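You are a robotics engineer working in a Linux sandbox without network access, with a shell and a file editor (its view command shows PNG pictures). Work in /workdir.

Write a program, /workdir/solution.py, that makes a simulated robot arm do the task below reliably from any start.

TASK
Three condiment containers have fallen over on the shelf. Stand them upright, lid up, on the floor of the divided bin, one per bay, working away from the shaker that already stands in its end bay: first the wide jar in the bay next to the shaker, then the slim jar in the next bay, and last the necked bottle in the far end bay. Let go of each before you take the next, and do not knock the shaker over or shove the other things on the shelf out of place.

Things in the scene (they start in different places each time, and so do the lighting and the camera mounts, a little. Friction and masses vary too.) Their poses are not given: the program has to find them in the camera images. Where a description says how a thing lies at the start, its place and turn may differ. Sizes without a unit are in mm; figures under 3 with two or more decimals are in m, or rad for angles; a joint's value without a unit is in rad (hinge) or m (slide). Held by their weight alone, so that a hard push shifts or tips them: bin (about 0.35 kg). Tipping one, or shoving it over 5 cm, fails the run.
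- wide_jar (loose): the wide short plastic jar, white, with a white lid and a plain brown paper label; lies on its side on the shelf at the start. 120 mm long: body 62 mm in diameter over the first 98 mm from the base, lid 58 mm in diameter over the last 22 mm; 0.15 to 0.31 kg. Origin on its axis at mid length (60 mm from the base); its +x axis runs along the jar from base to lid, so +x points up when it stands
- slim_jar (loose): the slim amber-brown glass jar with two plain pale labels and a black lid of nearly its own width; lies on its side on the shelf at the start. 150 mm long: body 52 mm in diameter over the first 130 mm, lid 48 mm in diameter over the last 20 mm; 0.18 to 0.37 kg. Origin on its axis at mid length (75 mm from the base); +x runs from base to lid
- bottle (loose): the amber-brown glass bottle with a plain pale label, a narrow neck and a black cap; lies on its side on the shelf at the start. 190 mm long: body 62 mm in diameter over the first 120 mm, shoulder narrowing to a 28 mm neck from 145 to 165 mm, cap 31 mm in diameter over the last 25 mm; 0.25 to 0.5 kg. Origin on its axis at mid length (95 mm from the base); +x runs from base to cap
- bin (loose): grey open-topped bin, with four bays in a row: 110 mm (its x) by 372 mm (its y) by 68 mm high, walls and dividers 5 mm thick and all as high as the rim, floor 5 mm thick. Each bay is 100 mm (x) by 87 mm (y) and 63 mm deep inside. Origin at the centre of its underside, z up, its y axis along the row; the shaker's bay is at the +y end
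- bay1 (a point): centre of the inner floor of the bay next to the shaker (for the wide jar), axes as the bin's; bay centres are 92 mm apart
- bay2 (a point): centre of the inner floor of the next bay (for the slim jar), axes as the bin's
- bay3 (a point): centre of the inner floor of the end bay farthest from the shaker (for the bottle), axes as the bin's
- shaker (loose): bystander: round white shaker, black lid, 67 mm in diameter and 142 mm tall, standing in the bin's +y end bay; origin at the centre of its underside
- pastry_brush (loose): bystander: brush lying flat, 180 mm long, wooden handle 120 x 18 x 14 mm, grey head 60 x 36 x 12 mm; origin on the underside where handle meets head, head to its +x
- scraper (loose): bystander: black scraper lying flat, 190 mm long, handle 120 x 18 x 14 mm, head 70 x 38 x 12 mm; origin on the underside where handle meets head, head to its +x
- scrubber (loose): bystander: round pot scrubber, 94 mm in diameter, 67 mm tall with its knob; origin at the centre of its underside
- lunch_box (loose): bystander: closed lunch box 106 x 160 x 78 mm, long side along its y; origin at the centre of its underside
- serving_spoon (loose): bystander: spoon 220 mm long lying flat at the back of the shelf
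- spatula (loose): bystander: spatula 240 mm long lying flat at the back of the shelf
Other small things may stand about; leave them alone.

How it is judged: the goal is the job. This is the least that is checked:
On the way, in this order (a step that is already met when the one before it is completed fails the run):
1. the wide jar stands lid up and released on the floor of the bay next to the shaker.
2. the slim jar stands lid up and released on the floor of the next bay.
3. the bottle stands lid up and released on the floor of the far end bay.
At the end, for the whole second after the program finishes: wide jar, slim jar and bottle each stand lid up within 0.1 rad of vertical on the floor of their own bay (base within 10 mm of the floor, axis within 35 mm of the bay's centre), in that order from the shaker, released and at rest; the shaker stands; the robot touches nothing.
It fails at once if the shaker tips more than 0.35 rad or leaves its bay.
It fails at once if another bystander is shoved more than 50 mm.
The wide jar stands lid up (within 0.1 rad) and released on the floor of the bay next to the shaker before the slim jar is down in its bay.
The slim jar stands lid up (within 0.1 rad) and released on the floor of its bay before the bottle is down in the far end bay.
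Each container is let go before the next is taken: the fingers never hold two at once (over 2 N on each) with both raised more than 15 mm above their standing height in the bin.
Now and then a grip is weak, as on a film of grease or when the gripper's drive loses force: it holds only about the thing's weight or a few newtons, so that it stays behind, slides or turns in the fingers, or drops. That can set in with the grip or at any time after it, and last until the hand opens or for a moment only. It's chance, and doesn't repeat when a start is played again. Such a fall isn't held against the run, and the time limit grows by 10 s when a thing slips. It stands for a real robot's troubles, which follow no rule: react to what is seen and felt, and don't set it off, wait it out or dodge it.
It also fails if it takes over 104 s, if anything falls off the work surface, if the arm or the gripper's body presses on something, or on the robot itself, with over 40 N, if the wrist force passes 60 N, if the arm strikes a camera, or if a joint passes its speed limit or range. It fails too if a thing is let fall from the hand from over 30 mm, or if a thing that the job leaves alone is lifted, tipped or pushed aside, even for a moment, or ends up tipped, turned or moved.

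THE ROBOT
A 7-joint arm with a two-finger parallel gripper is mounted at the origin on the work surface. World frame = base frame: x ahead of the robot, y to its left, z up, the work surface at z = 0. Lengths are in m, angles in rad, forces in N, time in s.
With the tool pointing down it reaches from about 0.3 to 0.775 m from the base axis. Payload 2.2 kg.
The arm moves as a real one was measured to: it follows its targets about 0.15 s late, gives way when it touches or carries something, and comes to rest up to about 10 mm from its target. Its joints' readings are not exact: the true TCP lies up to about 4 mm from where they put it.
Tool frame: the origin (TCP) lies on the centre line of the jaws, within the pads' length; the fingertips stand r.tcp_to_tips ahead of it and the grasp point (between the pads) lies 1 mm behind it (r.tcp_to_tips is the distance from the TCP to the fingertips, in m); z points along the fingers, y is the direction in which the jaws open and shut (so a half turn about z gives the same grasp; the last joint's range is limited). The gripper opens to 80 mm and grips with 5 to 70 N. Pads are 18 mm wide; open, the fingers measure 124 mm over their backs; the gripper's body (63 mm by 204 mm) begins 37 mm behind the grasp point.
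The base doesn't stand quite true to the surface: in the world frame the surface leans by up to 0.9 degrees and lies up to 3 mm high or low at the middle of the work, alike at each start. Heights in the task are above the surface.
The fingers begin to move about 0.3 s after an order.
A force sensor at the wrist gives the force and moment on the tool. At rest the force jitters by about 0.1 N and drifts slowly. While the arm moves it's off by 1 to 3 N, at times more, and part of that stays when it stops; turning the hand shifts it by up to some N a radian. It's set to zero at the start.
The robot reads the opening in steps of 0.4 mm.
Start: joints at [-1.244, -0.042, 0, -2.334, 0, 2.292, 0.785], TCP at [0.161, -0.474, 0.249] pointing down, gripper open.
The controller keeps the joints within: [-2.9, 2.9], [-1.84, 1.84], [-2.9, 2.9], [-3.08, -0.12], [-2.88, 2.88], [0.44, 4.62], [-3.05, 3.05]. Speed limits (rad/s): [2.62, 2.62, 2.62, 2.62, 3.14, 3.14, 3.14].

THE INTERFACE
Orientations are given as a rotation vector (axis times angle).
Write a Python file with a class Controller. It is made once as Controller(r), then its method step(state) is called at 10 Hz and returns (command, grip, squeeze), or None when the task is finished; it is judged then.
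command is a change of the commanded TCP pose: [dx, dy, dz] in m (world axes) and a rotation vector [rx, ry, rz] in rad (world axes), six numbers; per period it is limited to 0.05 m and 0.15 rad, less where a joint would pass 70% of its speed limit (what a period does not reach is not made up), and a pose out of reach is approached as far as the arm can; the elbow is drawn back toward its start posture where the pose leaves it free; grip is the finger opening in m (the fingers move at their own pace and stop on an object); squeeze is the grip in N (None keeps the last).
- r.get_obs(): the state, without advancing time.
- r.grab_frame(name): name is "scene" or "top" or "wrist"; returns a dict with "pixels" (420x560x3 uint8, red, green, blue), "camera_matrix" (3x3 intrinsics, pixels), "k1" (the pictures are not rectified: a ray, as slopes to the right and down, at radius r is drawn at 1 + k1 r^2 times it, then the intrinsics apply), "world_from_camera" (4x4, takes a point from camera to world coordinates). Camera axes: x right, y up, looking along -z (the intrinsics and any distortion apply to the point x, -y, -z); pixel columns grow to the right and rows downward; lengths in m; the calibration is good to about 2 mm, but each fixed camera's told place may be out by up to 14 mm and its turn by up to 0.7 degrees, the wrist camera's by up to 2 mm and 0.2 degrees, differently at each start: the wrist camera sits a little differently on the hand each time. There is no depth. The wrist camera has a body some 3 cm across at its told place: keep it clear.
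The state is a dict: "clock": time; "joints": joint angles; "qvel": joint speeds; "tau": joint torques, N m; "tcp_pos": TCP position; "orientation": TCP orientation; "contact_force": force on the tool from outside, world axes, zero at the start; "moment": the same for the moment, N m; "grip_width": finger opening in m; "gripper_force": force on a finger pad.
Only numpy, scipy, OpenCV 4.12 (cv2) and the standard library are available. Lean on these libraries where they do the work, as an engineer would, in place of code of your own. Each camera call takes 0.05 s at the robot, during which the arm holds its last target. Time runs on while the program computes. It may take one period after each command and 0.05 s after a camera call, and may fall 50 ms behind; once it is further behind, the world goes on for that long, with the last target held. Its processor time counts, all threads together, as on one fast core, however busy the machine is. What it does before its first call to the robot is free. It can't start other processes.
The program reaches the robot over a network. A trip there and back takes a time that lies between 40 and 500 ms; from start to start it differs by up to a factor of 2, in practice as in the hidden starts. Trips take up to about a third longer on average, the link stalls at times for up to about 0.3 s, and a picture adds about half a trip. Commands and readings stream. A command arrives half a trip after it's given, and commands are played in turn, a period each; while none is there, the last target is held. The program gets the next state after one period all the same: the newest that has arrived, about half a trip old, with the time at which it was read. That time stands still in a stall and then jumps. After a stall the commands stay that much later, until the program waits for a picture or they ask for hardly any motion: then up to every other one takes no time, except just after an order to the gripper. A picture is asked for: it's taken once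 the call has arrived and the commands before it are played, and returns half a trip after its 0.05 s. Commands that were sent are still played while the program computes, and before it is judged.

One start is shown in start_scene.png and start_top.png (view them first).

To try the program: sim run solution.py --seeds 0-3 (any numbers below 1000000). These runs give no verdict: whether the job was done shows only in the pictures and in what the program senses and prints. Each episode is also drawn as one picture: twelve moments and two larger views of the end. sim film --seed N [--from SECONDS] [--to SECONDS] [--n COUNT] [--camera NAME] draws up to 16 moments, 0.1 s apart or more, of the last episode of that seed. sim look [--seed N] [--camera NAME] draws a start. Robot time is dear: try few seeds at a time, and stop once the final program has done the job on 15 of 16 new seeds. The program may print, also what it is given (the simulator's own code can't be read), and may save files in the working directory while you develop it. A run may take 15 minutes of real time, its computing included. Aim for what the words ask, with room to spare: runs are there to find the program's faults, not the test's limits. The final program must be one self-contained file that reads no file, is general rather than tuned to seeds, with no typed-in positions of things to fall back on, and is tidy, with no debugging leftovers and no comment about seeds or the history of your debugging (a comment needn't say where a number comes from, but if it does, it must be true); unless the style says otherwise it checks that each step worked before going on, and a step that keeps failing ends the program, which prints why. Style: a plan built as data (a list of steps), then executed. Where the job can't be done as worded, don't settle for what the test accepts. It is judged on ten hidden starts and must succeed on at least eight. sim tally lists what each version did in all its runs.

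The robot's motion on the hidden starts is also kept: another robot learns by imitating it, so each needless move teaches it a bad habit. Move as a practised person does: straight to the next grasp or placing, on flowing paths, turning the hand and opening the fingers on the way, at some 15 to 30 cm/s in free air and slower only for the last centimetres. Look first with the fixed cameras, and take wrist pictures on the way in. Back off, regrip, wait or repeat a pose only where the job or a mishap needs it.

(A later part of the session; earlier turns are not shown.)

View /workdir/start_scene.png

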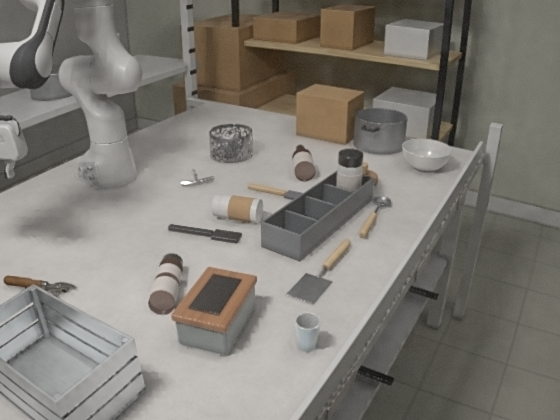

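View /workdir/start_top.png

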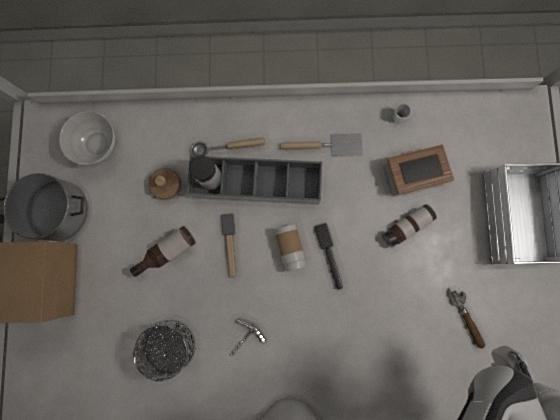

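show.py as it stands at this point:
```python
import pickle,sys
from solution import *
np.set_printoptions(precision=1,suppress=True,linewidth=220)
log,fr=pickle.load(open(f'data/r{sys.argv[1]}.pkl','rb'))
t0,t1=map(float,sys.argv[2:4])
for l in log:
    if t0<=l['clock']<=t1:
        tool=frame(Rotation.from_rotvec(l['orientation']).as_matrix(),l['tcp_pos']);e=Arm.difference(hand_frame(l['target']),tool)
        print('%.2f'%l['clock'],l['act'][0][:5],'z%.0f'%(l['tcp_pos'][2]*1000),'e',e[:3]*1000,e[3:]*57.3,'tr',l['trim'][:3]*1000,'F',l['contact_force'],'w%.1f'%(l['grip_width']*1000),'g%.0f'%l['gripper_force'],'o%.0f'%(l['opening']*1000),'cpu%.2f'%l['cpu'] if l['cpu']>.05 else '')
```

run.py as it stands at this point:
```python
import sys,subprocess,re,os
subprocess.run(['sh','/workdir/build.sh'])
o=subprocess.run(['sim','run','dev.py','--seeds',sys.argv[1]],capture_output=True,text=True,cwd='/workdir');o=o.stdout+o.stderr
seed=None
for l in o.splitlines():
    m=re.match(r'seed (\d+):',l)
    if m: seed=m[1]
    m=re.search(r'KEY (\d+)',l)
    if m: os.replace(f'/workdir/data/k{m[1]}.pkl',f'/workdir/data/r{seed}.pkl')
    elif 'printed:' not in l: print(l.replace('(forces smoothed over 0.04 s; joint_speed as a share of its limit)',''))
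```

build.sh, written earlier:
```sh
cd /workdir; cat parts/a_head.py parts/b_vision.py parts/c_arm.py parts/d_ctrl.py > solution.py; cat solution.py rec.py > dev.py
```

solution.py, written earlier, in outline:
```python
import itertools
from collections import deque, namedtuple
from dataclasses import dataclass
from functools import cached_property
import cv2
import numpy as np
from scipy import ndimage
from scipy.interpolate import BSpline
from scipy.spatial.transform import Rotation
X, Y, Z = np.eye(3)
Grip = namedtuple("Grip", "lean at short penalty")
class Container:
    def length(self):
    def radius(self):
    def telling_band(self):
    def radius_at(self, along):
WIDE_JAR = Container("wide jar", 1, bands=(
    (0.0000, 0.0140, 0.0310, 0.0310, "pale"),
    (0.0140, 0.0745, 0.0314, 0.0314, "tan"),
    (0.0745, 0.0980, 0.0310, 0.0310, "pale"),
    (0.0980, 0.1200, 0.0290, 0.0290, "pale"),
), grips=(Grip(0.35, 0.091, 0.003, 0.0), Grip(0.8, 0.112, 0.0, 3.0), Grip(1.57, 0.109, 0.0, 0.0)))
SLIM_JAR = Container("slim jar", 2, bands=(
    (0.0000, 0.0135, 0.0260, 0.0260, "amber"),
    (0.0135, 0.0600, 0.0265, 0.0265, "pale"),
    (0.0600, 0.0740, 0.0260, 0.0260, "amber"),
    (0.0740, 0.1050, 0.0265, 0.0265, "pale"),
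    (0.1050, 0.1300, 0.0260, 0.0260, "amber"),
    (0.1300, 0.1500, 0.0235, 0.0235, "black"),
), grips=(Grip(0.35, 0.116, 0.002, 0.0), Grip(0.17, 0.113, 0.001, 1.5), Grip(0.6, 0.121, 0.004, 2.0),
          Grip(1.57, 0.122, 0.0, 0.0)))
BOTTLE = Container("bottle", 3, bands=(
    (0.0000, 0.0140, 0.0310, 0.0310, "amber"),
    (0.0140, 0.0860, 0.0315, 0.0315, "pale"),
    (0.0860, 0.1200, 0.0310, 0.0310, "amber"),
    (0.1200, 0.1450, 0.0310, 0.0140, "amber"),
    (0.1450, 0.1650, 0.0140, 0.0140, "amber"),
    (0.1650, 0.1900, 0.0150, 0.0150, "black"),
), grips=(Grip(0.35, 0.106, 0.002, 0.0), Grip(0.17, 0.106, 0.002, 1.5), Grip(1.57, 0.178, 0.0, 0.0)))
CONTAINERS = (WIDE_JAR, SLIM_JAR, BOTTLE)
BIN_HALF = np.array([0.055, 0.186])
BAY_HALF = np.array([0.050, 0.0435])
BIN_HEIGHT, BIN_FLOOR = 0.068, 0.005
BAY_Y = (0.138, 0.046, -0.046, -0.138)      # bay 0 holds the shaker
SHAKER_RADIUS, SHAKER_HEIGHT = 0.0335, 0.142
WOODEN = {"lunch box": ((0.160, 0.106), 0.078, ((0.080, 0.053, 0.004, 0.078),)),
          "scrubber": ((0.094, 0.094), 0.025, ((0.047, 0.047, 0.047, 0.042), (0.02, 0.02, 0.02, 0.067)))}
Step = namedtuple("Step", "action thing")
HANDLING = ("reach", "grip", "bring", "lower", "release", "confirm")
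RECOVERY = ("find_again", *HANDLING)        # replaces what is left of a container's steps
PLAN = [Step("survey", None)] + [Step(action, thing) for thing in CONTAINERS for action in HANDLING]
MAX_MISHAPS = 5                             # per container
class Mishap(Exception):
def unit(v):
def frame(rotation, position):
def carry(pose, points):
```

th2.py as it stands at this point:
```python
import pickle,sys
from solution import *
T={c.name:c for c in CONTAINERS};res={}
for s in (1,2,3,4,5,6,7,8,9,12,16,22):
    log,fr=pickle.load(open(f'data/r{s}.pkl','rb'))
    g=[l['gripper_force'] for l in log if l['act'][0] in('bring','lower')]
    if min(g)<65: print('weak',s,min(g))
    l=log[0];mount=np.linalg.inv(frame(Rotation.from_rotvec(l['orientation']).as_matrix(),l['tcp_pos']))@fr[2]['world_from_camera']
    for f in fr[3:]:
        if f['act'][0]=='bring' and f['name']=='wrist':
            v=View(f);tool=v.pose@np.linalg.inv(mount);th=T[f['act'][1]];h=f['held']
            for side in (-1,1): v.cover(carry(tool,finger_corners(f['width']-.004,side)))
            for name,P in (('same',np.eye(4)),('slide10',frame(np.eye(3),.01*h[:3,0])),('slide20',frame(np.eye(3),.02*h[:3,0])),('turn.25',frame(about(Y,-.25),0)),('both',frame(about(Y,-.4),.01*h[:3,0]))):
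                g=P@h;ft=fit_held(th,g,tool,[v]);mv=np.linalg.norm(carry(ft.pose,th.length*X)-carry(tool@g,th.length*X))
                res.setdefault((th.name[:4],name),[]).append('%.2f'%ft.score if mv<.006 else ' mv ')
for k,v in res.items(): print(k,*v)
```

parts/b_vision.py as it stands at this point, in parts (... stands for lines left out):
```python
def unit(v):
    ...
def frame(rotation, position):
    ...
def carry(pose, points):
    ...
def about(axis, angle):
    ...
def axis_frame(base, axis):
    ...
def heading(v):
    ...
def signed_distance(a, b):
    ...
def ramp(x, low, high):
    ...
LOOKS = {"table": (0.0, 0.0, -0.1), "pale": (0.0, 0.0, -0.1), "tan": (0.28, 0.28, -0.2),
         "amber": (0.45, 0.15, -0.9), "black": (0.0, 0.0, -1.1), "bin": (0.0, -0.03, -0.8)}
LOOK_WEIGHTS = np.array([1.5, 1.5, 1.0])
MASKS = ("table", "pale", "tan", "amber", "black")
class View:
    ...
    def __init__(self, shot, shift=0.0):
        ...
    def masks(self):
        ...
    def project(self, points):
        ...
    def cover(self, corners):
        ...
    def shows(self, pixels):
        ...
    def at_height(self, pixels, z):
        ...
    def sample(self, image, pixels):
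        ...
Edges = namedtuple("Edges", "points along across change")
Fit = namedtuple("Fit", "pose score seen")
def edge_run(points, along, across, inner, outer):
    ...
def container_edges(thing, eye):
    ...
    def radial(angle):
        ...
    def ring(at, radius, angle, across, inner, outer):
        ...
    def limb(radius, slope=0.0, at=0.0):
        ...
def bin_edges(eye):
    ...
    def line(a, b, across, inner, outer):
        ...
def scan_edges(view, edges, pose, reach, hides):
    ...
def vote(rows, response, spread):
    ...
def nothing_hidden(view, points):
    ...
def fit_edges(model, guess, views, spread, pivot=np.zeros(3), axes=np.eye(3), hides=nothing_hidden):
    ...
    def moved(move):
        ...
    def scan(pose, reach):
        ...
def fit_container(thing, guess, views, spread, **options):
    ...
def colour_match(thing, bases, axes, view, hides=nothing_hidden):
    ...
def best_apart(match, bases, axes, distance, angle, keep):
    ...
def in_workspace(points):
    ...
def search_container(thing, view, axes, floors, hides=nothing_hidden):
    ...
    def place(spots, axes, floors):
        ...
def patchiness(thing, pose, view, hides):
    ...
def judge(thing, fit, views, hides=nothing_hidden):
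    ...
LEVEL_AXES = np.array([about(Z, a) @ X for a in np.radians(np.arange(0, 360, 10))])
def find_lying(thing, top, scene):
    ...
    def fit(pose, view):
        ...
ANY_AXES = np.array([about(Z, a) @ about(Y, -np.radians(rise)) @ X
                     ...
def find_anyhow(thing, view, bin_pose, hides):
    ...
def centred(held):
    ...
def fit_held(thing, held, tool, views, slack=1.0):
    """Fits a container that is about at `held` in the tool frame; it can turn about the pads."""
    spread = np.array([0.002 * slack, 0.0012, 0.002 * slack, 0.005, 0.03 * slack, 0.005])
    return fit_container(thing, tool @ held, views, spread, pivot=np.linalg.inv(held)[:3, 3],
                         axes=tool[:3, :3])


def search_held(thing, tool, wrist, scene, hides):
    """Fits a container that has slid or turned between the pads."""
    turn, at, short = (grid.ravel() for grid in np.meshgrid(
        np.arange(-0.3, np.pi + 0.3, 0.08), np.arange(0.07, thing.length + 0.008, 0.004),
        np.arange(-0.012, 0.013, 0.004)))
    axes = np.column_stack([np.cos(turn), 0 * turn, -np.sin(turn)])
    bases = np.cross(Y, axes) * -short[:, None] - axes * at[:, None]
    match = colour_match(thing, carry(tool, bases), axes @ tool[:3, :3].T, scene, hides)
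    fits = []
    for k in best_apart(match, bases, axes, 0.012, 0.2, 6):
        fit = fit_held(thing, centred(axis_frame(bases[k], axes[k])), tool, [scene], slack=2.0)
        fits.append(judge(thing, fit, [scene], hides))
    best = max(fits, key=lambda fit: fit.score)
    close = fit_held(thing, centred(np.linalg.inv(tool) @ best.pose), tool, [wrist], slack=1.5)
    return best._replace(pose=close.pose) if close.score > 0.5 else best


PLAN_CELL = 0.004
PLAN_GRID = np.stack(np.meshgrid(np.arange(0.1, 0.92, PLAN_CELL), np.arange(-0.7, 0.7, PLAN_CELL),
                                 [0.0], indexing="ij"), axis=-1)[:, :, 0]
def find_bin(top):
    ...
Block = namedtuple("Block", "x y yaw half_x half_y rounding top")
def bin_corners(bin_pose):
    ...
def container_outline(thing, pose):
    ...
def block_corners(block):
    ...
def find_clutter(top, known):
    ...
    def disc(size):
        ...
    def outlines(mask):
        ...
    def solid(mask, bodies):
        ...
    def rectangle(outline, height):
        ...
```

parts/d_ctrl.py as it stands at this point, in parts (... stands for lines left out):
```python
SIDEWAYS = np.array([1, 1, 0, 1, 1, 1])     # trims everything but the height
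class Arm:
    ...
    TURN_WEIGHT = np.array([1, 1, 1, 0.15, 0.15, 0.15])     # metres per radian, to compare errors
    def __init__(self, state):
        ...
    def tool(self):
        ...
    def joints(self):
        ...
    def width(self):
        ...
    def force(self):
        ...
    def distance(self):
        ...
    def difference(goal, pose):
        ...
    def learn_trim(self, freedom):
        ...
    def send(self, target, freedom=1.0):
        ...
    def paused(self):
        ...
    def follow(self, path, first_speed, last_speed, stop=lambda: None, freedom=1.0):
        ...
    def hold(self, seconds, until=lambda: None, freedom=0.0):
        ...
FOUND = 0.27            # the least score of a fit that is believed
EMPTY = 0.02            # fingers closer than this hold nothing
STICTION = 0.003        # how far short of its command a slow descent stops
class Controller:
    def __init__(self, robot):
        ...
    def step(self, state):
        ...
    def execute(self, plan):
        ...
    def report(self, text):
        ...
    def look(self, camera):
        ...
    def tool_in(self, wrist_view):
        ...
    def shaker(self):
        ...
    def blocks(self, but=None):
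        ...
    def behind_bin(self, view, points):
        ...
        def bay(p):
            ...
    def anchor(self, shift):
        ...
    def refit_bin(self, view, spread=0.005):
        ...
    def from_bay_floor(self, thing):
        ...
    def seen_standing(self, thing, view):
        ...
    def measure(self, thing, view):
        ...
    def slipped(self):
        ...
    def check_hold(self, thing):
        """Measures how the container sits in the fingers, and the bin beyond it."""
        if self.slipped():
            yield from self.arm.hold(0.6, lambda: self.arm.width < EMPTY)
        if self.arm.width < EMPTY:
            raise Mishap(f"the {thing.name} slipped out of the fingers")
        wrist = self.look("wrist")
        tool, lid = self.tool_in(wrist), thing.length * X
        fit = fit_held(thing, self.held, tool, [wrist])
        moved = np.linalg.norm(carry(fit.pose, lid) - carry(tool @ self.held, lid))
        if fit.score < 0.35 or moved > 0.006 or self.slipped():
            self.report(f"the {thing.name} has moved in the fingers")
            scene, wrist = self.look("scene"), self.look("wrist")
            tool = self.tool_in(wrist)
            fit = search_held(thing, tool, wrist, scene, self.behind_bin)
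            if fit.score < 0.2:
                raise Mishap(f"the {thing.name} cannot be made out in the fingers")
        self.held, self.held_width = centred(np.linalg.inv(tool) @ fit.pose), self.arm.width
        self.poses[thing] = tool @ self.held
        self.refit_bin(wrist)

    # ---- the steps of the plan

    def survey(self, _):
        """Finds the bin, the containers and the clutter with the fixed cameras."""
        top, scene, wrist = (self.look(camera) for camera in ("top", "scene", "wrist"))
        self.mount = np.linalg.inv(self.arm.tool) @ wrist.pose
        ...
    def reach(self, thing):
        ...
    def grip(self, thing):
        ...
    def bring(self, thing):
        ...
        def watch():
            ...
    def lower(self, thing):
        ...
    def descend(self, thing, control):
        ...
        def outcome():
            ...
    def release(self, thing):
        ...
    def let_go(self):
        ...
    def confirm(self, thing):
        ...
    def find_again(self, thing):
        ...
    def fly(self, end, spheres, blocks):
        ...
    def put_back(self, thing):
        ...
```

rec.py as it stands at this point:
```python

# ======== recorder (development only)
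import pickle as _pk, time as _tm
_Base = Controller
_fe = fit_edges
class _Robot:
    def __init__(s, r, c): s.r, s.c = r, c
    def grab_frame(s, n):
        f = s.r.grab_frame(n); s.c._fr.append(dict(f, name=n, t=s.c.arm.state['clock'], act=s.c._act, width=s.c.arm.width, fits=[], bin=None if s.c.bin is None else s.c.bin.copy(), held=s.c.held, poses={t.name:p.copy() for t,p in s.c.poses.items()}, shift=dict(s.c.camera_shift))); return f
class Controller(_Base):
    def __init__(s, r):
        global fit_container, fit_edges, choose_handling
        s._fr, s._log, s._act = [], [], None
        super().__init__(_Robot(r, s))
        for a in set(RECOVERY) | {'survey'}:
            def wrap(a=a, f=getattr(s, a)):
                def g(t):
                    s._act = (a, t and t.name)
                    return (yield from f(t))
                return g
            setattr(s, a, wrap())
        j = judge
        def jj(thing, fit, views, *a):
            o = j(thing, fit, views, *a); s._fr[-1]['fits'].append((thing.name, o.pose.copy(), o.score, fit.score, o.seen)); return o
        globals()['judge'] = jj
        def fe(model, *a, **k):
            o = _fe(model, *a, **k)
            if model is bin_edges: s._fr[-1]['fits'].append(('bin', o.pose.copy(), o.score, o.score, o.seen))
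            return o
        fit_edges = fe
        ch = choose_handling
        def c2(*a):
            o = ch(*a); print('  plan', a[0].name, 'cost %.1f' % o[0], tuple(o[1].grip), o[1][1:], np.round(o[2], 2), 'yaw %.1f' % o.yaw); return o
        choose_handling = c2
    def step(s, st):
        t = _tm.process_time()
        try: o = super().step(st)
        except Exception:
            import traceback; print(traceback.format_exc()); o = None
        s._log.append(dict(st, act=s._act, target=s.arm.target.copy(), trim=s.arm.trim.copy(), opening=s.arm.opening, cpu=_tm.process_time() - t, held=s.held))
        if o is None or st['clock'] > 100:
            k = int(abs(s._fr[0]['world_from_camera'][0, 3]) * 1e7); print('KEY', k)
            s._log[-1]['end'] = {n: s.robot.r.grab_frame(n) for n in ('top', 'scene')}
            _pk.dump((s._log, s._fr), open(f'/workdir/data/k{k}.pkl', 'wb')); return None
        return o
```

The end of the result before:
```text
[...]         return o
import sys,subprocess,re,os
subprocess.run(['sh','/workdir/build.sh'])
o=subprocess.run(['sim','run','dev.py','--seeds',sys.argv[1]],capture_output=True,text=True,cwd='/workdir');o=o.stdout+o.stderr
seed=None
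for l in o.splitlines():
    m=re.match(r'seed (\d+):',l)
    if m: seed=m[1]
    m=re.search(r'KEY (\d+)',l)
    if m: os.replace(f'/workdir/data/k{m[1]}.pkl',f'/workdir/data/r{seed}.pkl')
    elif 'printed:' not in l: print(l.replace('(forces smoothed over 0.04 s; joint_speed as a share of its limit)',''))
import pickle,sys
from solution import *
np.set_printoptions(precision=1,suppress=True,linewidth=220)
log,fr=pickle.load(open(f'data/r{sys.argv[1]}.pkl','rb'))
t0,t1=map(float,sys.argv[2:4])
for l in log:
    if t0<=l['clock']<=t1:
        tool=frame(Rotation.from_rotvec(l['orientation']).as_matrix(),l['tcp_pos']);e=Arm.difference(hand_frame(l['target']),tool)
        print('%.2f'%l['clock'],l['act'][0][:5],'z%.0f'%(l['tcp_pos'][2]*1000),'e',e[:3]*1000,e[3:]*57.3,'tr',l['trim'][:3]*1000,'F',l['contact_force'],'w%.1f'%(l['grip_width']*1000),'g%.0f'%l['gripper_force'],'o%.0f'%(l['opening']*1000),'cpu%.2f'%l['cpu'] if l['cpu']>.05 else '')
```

```bash
cd /workdir && grep -n "def vote" parts/b_vision.py; sed -n '/^def vote/,/def moved/p' parts/b_vision.py; cat th2.py; cat > gf.py <<'E'
import pickle,sys
for s in sys.argv[1:]:
    log,fr=pickle.load(open(f'data/r{s}.pkl','rb'))
    for i,l in enumerate(log):
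        if l['act'][0] in('bring','lower') and l['gripper_force']<65: print(s,'%.2f'%l['clock'],l['act'],log[i-1]['act'][0],'%.1f %.0f'%(l['grip_width']*1000,l['gripper_force']))
E
python3 gf.py 0 1 2 3 4 5 6 7 8 9 12 16 22
```

```text
218:def vote(rows, response, spread):
def vote(rows, response, spread):
    """The move within about `spread` that puts most edges on a change of colour.

    A random search that narrows around its best tries, so that it is not caught by the nearest
    edge. `rows` turns a move into each edge's shift in pixels.
    """
    noise, reach = np.random.default_rng(0), response.shape[1] // 2
    support = np.sqrt(ramp(response, 0.02, 0.4))
    pixels = np.median(np.linalg.norm(rows * spread, axis=1))
    best = np.zeros((1, 6))
    for scatter in (1.0, 0.35, 0.15, 0.06):
        tries = np.vstack([best, best[noise.integers(len(best), size=500)]
                           + noise.normal(size=(500, 6)) * spread * scatter])
        blurred = cv2.dilate(support, np.ones((1, 1 + 2 * int(0.2 * scatter * pixels)), np.uint8))
        column = np.clip(np.rint(tries @ rows.T).astype(int) + reach, 0, 2 * reach)
        merit = (blurred[np.arange(len(rows)), column].mean(axis=1)
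                 - 0.006 * np.square(tries / spread).sum(axis=1))
        best = tries[np.argsort(-merit)[:20]]
    return best[0]


def nothing_hidden(view, points):
    return np.zeros(len(points), bool)


def fit_edges(model, guess, views, spread, pivot=np.zeros(3), axes=np.eye(3), hides=nothing_hidden):
    """Moves a model from the pose `guess` until its edges lie on those in the pictures.

    `spread` is how far the guess may be out: three shifts and three turns about the model's
    point `pivot`, along `axes`. The score is the share of its edges that were found.
    """
    spread, centre = np.array(spread), carry(guess, pivot)
    prior = np.diag(1 / np.square(spread))

    def moved(move):
import pickle,sys
from solution import *
T={c.name:c for c in CONTAINERS};res={}
for s in (1,2,3,4,5,6,7,8,9,12,16,22):
    log,fr=pickle.load(open(f'data/r{s}.pkl','rb'))
    g=[l['gripper_force'] for l in log if l['act'][0] in('bring','lower')]
    if min(g)<65: print('weak',s,min(g))
    l=log[0];mount=np.linalg.inv(frame(Rotation.from_rotvec(l['orientation']).as_matrix(),l['tcp_pos']))@fr[2]['world_from_camera']
    for f in fr[3:]:
        if f['act'][0]=='bring' and f['name']=='wrist':
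            v=View(f);tool=v.pose@np.linalg.inv(mount);th=T[f['act'][1]];h=f['held']
            for side in (-1,1): v.cover(carry(tool,finger_corners(f['width']-.004,side)))
            for name,P in (('same',np.eye(4)),('slide10',frame(np.eye(3),.01*h[:3,0])),('slide20',frame(np.eye(3),.02*h[:3,0])),('turn.25',frame(about(Y,-.25),0)),('both',frame(about(Y,-.4),.01*h[:3,0]))):
                g=P@h;ft=fit_held(th,g,tool,[v]);mv=np.linalg.norm(carry(ft.pose,th.length*X)-carry(tool@g,th.length*X))
                res.setdefault((th.name[:4],name),[]).append('%.2f'%ft.score if mv<.006 else ' mv ')
for k,v in res.items(): print(k,*v)
0 15.27 ('bring', 'slim jar') grip 50.3 41
0 26.65 ('bring', 'bottle') bring 60.5 22
0 26.76 ('bring', 'bottle') bring 60.5 21
4 6.72 ('bring', 'wide jar') bring 60.5 20
4 6.83 ('bring', 'wide jar') bring 60.9 14
6 27.31 ('bring', 'bottle') grip 60.5 48
7 17.68 ('bring', 'slim jar') grip 50.3 47
7 17.87 ('bring', 'slim jar') bring 50.3 53
7 17.97 ('bring', 'slim jar') bring 50.7 29
7 18.08 ('bring', 'slim jar') bring 50.7 28
7 18.18 ('bring', 'slim jar') bring 50.7 28
7 26.43 ('bring', 'bottle') grip 60.5 48
8 28.62 ('bring', 'bottle') bring 60.9 10
8 28.72 ('bring', 'bottle') bring 60.9 8
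8 28.82 ('bring', 'bottle') bring 60.9 7
12 7.58 ('bring', 'wide jar') grip 60.5 51
16 7.78 ('bring', 'wide jar') grip 60.5 51
16 8.17 ('bring', 'wide jar') bring 60.5 23
```

```bash
cd /workdir && cat > th3.py <<'E'
import pickle,sys,time
from solution import *
T={c.name:c for c in CONTAINERS};res={}
def alt(h,slide,turn): return frame(about(Y,turn),0)@frame(np.eye(3),-slide*h[:3,0])@h
tt=[]
for s in (1,2,3,4,5,6,7,8,9,12,16,22):
    log,fr=pickle.load(open(f'data/r{s}.pkl','rb'))
    l=log[0];mount=np.linalg.inv(frame(Rotation.from_rotvec(l['orientation']).as_matrix(),l['tcp_pos']))@fr[2]['world_from_camera']
    for f in fr[3:]:
        if f['act'][0]=='bring' and f['name']=='wrist':
            v=View(f);tool=v.pose@np.linalg.inv(mount);th=T[f['act'][1]];h=f['held']
            for side in (-1,1): v.cover(carry(tool,finger_corners(f['width']-.004,side)))
            for sl,tu in ((0,0),(.008,0),(.016,0),(-.008,0),(0,.2),(0,-.2),(.008,.2),(0,.4)):
                t=time.process_time();g=alt(h,sl,tu);ft=fit_held(th,g,tool,[v]);tt.append(time.process_time()-t);mv=np.linalg.norm(carry(ft.pose,th.length*X)-carry(tool@h,th.length*X))
                res.setdefault((th.name[:4],sl,tu),[]).append('%.2f%s'%(ft.score,'*' if mv<.004 else ' '))
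            res.setdefault((th.name[:4],'ax'),[np.round(h[:3,0],2),np.round(alt(h,0,.4)[:3,0],2)])
for k,v in res.items(): print(str(k).ljust(22),*v)
print(np.mean(tt))
E
python3 th3.py; python3 show.py 7 17.3 18.6; python3 show.py 8 28.3 29.2
```

```text
('wide', 0, 0)         0.54* 0.65* 0.80* 0.89* 0.46* 0.57* 0.73* 0.32* 0.37* 0.52* 0.90* 0.73* 0.77*
('wide', 0.008, 0)     0.51* 0.58* 0.79* 0.87* 0.35  0.58* 0.70* 0.44  0.42  0.52* 0.89* 0.59* 0.73*
('wide', 0.016, 0)     0.06  0.00  0.03  0.02  0.00  0.02  0.04  0.12  0.11  0.06  0.04  0.00  0.05 
('wide', -0.008, 0)    0.12  0.21  0.80* 0.64* 0.25  0.26  0.74* 0.10  0.08  0.24  0.15  0.69* 0.48 
('wide', 0, 0.2)       0.40  0.53  0.59  0.62  0.34  0.53  0.57  0.43  0.39  0.39  0.74  0.62  0.56 
('wide', 0, -0.2)      0.30  0.42  0.48  0.43  0.29  0.36* 0.44  0.29  0.25  0.28  0.41  0.27  0.46 
('wide', 0.008, 0.2)   0.38  0.34  0.38  0.43* 0.37  0.45  0.39* 0.48  0.48  0.35  0.57  0.46* 0.38*
('wide', 0, 0.4)       0.36  0.39  0.41  0.51  0.27  0.30  0.43  0.30  0.32  0.27  0.66  0.57  0.38 
('wide', 'ax')         [ 0.94  0.   -0.34] [ 0.73  0.   -0.68]
('slim', 0, 0)         0.87* 0.77* 0.79* 0.82* 0.83* 0.84* 0.86* 0.82* 0.87* 0.86* 0.86* 0.83* 0.77*
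('slim', 0.008, 0)     0.86* 0.76* 0.74* 0.80* 0.83* 0.81* 0.88* 0.81* 0.90* 0.84* 0.87* 0.82* 0.77*
('slim', 0.016, 0)     0.17  0.16  0.13  0.07  0.26  0.14  0.29  0.14  0.16  0.17  0.20  0.22  0.22 
('slim', -0.008, 0)    0.64  0.36* 0.43  0.31  0.82* 0.44  0.22  0.80* 0.89* 0.26  0.17  0.65  0.27 
('slim', 0, 0.2)       0.59  0.63  0.65  0.68  0.61  0.61  0.54  0.73  0.64  0.60  0.41  0.72  0.46*
('slim', 0, -0.2)      0.58* 0.52  0.54  0.55  0.48  0.58* 0.52  0.43  0.60  0.54  0.49  0.54  0.56 
('slim', 0.008, 0.2)   0.52  0.52* 0.64  0.54  0.55* 0.52* 0.45* 0.68* 0.61  0.51* 0.35* 0.52* 0.47 
('slim', 0, 0.4)       0.52  0.42  0.49  0.65  0.45  0.49  0.45  0.51  0.51  0.48  0.41  0.58  0.46 
('slim', 'ax')         [ 0.94  0.   -0.35] [ 0.72  0.   -0.69]
('bott', 0, 0)         0.70* 0.61* 0.50* 0.51* 0.57* 0.73  0.60* 0.69* 0.65* 0.66* 0.67* 0.61*
('bott', 0.008, 0)     0.33  0.46  0.45  0.31  0.40  0.74  0.33  0.36  0.30  0.23  0.24  0.35 
('bott', 0.016, 0)     0.20  0.40  0.36  0.15  0.32  0.31  0.37  0.24  0.29  0.16  0.26  0.35 
('bott', -0.008, 0)    0.24  0.29  0.22  0.26  0.21  0.19  0.27  0.24  0.21  0.27  0.15  0.29 
('bott', 0, 0.2)       0.33  0.36  0.27  0.14  0.22  0.40  0.26  0.24  0.28  0.24  0.26  0.23 
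('bott', 0, -0.2)      0.29  0.26  0.28  0.26  0.25  0.37  0.25  0.30  0.40  0.31  0.27  0.22 
('bott', 0.008, 0.2)   0.22  0.41  0.28  0.22  0.30  0.22  0.32  0.29  0.33  0.20  0.25  0.25 
('bott', 0, 0.4)       0.20  0.34  0.25  0.26  0.22  0.15  0.20  0.13  0.30  0.16  0.17  0.22 
('bott', 'ax')         [ 0.94  0.   -0.35] [ 0.73  0.   -0.69]
0.007611632944078955
17.38 grip z30 e [-2.3  0.3  0.2] [ 0.6  0.8 -0.4] tr [ 6.1  6.3 -3.3] F [-1.7 -0.9  0. ] w77.9 g0 o0 
17.48 grip z30 e [-2.3 -0.2  0. ] [ 0.5  0.8 -0.2] tr [ 6.1  6.3 -3.3] F [-1.9 -1.4 -0.3] w69.9 g0 o0 
17.58 grip z31 e [-2.2 -0.7 -0.2] [0.4 0.9 0.2] tr [ 6.1  6.3 -3.3] F [-1.6 -0.6 -0.1] w59.3 g0 o0 
17.68 bring z31 e [-2.2 -1.1  6.8] [0.4 1.  0.4] tr [ 5.3  5.7 -3.4] F [-1.  -0.9 -0.7] w50.3 g47 o0 
17.77 bring z31 e [-2.2 -2.2 19.2] [0.7 1.2 0.3] tr [ 4.7  5.5 -3.5] F [-1.5 -0.6 -0. ] w50.3 g70 o0 
17.87 bring z31 e [-1.7 -6.4 38.8] [ 2.   1.9 -0.2] tr [ 4.2  5.4 -3.6] F [-1.4 -0.7 -1. ] w50.3 g53 o0 
17.97 bring z31 e [ -0.2 -16.3  62.2] [ 5.2  3.3 -2. ] tr [ 3.9  5.3 -3.7] F [-1.2 -0.7 -1.5] w50.7 g29 o0 
18.08 bring z32 e [  1.3 -31.4  80.9] [10.   5.  -4.9] tr [ 3.4  5.1 -3.9] F [-1.9 -0.6 -2.8] w50.7 g28 o0 
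18.18 bring z38 e [  0.8 -48.   88.3] [15.3  6.8 -8.1] tr [ 1.8  4.4 -4. ] F [-2.2 -0.6 -4. ] w50.7 g28 o0 
18.26 bring z51 e [ -1.9 -64.6  85.8] [ 20.3   8.5 -11. ] tr [ 1.1  4.1 -4.1] F [-0.5  1.4 -3.6] w50.3 g70 o0 
18.38 bring z77 e [ -7.  -72.3  68.4] [ 23.7   8.9 -12.6] tr [ 0.5  4.  -4.1] F [-2.6  3.  -2.8] w50.3 g70 o0 
18.46 bring z96 e [ -8.8 -73.4  56. ] [ 26.6   8.1 -13.7] tr [-0.2  4.  -4. ] F [-2.3  1.6 -0.2] w50.3 g70 o0 
18.57 bring z116 e [ -8.4 -64.4  43.2] [ 27.2   5.7 -13.7] tr [-0.8  4.2 -3.8] F [-3.   0.7 -0.9] w50.3 g70 o0 
28.35 grip z36 e [-1.7  0.4 -0.7] [ 0.5  0.3 -0.2] tr [ 6.3  1.8 -2.9] F [ 1.   2.8 -0.7] w62.0 g0 o0 
28.44 bring z36 e [-1.9  0.4  6.3] [ 0.7  0.4 -0.3] tr [ 5.5  2.1 -3.2] F [ 2.1  3.1 -0.6] w60.1 g70 o0 
28.54 bring z36 e [-1.8  0.1 19.2] [ 1.2  0.4 -0.6] tr [ 4.9  2.2 -3.4] F [ 2.2  3.1 -1.4] w60.1 g70 o0 
28.62 bring z36 e [-0.9 -1.6 39.1] [ 2.8  0.3 -1.4] tr [ 4.4  2.4 -3.5] F [ 2.2  3.  -0.4] w60.9 g10 o0 
28.72 bring z36 e [ 1.8 -6.2 62.9] [ 6.8  0.  -3.2] tr [ 4.1  2.6 -3.6] F [ 2.   3.1 -0.9] w60.9 g8 o0 
28.82 bring z37 e [  5.5 -12.4  80.2] [11.8 -0.5 -5.2] tr [ 3.8  2.7 -3.7] F [ 2.   2.7 -1.3] w60.9 g7 o0 
28.95 bring z41 e [  6.9 -19.6  88.1] [16.7 -1.3 -6.9] tr [ 2.6  2.5 -3.8] F [ 2.8  2.8 -5.1] w60.1 g70 o0 
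29.04 bring z51 e [  5.4 -26.8  86.7] [21.  -1.9 -8.6] tr [ 1.8  2.3 -3.8] F [ 3.7  3.3 -6.1] w60.1 g70 o0 
29.13 bring z69 e [  2.  -30.9  75.5] [24.4 -2.6 -9.7] tr [ 1.3  2.3 -3.7] F [ 1.6  5.3 -4. ] w60.1 g70 o0
```

```bash
cd /workdir && python3 - <<'E'
import re
p='parts/b_vision.py';s=open(p).read()
s=s.replace('''def search_held(thing, tool, wrist, scene, hides):''','''def verify_held(thing, held, tool, wrist):
    """The best fit in a wrist picture, starting from `held` and from some slips away from it."""
    slips = ((0.0, 0.0), (0.012, 0.0), (0.0, 0.2), (0.004, 0.45))       # slide, turn
    return max((fit_held(thing, frame(about(Y, turn), 0) @ held @ frame(np.eye(3), -slide * X), tool, [wrist])
                for slide, turn in slips), key=lambda fit: fit.score)


def mismatch(thing, pose, other):
    """How far apart two poses of a container put its lid or its middle."""
    marks = np.outer((0.5, 1.0), thing.length * X)
    return np.linalg.norm(carry(pose, marks) - carry(other, marks), axis=1).max()


def search_held(thing, tool, wrist, scene, hides):''')
open(p,'w').write(s)
p='parts/d_ctrl.py';s=open(p).read()
a=s.index('        tool, lid = self.tool_in(wrist)');b=s.index('        self.poses[thing] = tool @ self.held\n        self.refit_bin(wrist)')
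s=s[:a]+'''        tool = self.tool_in(wrist)
        near = verify_held(thing, self.held, tool, wrist)
        pose = near.pose
        if near.score < 0.45 or mismatch(thing, pose, tool @ self.held) > 0.006 or self.slipped():
            scene, wrist = self.look("scene"), self.look("wrist")
            tool = self.tool_in(wrist)
            found, pose = search_held(thing, tool, wrist, scene, self.behind_bin), tool @ self.held
            if found.score > 0.2 and mismatch(thing, found.pose, pose) > 0.008:
                self.report(f"the {thing.name} has moved in the fingers")
                pose = found.pose
            elif found.score < 0.2 and near.score < 0.3:
                raise Mishap(f"the {thing.name} cannot be made out in the fingers")
        self.held, self.held_width = centred(np.linalg.inv(tool) @ pose), self.arm.width
'''+s[b:]
open(p,'w').write(s)

s=open('rec.py').read()
s=s.replace("        s._log.append(dict(st,","""        if o is not None: o = s._fault(o, st)
        s._log.append(dict(st,""")
s+='''    _ft = None
    def _fault(s, o, st):
        if s._ft is None: s._ft = {}
        for i, (act, name, delay, dur, kind) in enumerate(FAULTS):
            if i not in s._ft and s._act[0] == act and s._act[1].startswith(name): s._ft[i] = [0, False]
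            if i in s._ft:
                f = s._ft[i]; f[0] += 1
                if f[0] > delay * 10 and not f[1]:
                    if f[0] > (delay + dur) * 10 or (o[1] > .07 and act != 'grip'): f[1] = True; continue
                    if kind == 'weak': o = (o[0], o[1], 5.0)
                    elif kind == 'open': o = (o[0], s._log[-1]['held'] is not None and s.held_width + .004 or .08, 5.0)
        return o
'''
open('rec.py','w').write(s)
E
cat build.sh
```

```text
cd /workdir; cat parts/a_head.py parts/b_vision.py parts/c_arm.py parts/d_ctrl.py > solution.py; cat solution.py rec.py > dev.py
```

```bash
cd /workdir && sed -i 's/cat solution.py rec.py > dev.py/cat solution.py rec.py fault.py > dev.py/' build.sh && cat > fault.py <<'E'
FAULTS=[('bring','wide',0.0,30,'weak'),('bring','slim',0.9,0.6,'weak'),('bring','bottle',0.0,30,'weak')]
E
python3 run.py 30
```

```text
seed 30: ran (35.29 s, 0.47 s of it while the program computed)
  peaks : {'wrist_N': 6.5, 'joint_speed': 0.56}
      plan wide jar cost 4.8 (0.35, 0.091, 0.003, 0.0) (0, 0.2) [0.43 0.05 0.03 2.66 0.2  0.35] yaw 1.2
      plan slim jar cost 3.9 (0.35, 0.116, 0.002, 0.0) (0, 0) [0.37 0.26 0.03 2.91 0.   0.35] yaw 0.8
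    18.8 s: the slim jar has moved in the fingers
      plan bottle cost 2.4 (0.35, 0.106, 0.002, 0.0) (0, 0) [ 0.49 -0.25  0.03  1.31  0.    0.35] yaw 0.8
    28.9 s: the bottle has moved in the fingers
    33.3 s: all three containers stand in their bays
seed 30 drawn, picture: /workdir/pics/film_42_30.png
1 run
```

View /workdir/pics/film_42_30.png

```bash
cd /workdir && cat pics.py; python3 pics.py 30; python3 summ.py 30
```

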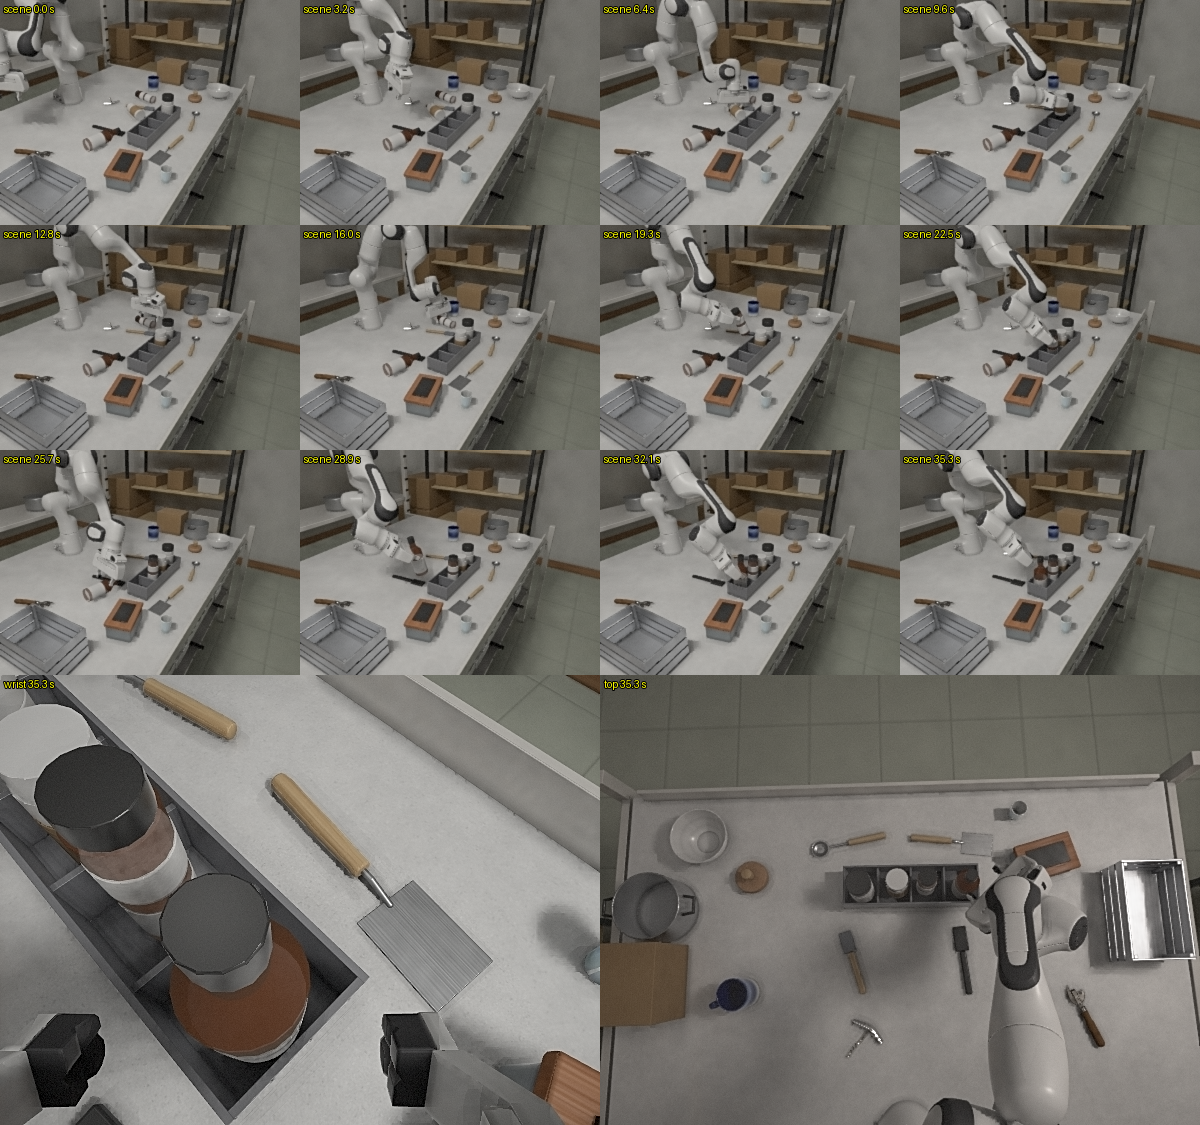

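```text
import pickle,sys
from solution import *
def draw(img,view,model,pose,col):
    e=model(carry(np.linalg.inv(pose),view.eye))
    for p in view.project(carry(pose,e.points)):
        if abs(p).max()<5000: cv2.circle(img,tuple(np.round(p*16).astype(int)),18,col,-1,cv2.LINE_AA,4)
log,fr=pickle.load(open(f'data/r{sys.argv[1]}.pkl','rb'));T={c.name:c for c in CONTAINERS};ims=[]
t0,t1=map(float,sys.argv[2:4]) if len(sys.argv)>2 else (0,999)
for f in fr[3:]:
    if not t0<=f['t']<=t1: continue
    v=View(f,f['shift'].get(f['name'],0.));im=f['pixels'][...,::-1].copy();txt=f"{f['t']:.1f} {f['act'][0]}"
    for n in {x[0] for x in f['fits']}:
        b=max((x for x in f['fits'] if x[0]==n),key=lambda x:x[2])
        draw(im,v,bin_edges if n=='bin' else lambda e:container_edges(T[n],e),b[1],(0,255,255) if n=='bin' else (0,255,0));txt+=f' {n[:4]} {b[2]:.2f}/{b[3]:.2f}/{b[4]}'
    cv2.putText(im,txt,(5,18),0,.55,(255,255,255),1,cv2.LINE_AA);ims.append(im)
ims+=[ims[0]*0]*(-len(ims)%4)
cv2.imwrite('m.png',cv2.resize(np.vstack([np.hstack(ims[i:i+4]) for i in range(0,len(ims),4)]),None,fx=.8,fy=.8,interpolation=cv2.INTER_AREA))
== seed 30
 6.1 grasp wide e [-1.1 -0.2  0.4] [ 0.1  0.2 -0.3] dF [-2.1 -0.9  3.5] w 65.0 | place [ 6.9  5.6 -2.2] tilt 0.016 dFz 6.1
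 16.0 grasp slim e [-1.2 -0.7  0.1] [-0.1  0.3 -0.1] dF [-1.4 -0.2  0.5] w 56.7 | place [1.7 5.4 0.1] tilt 0.005 dFz 4.2
 26.9 grasp bott e [-1.1  0.7 -0.9] [ 0.4 -0.  -0.2] dF [0.1 0.7 0.7] w 66.9 | place [-2.7 -1.5 -0.2] tilt 0.016 dFz 3.0
  room 0.36 trim max [ 7.7  7.4  7.5 33.7 26.7 37.9]
   4.2 reach w: wide 0.59/0.65/102 z-1.5 sh[14.6  1.9 -1.3] bin 0.81/0.81/72[ 5.6  4.  -2.6]z-0.7
   8.4 bring w: bin 0.79/0.79/82[ 6.2  2.6 -3. ]z-1.1
   11.3 confi w: bin 0.83/0.83/126[ 2.7 -0.   0.3]z2.2
   14.1 reach w: slim 0.72/0.75/143 z1.2 sh[0.6 3.3 2.6] bin 0.93/0.93/63[4.1 7.9 0.1]z2.1
   18.8 bring w:
   18.8 bring s:
   18.8 bring w: slim 0.41/0.65/143 bin 0.79/0.79/103[4.3 5.8 0. ]z1.9
   20.2 bring w: bin 0.65/0.65/190[ 2.5  4.8 -1.2]z0.8
   23.2 confi w: bin 0.85/0.85/184[1.9 3.  1.1]z3.0
   24.8 reach w: bott 0.72/0.75/137 z2.2 sh[-6.6 -5.1  3.2] bin 0.67/0.67/26[0.9 3.1 1.1]z3.0
   28.9 bring w:
   28.9 bring s:
   28.9 bring w: bott 0.55/0.73/137 bin 0.87/0.87/91[ 2.3 -0.6  0.7]z2.6
   30.3 bring w: bin 0.65/0.65/144[-0.   0.   0.9]z2.8
   33.3 confi w: bin 0.82/0.82/206[1.2 3.1 0.6]z2.5
```

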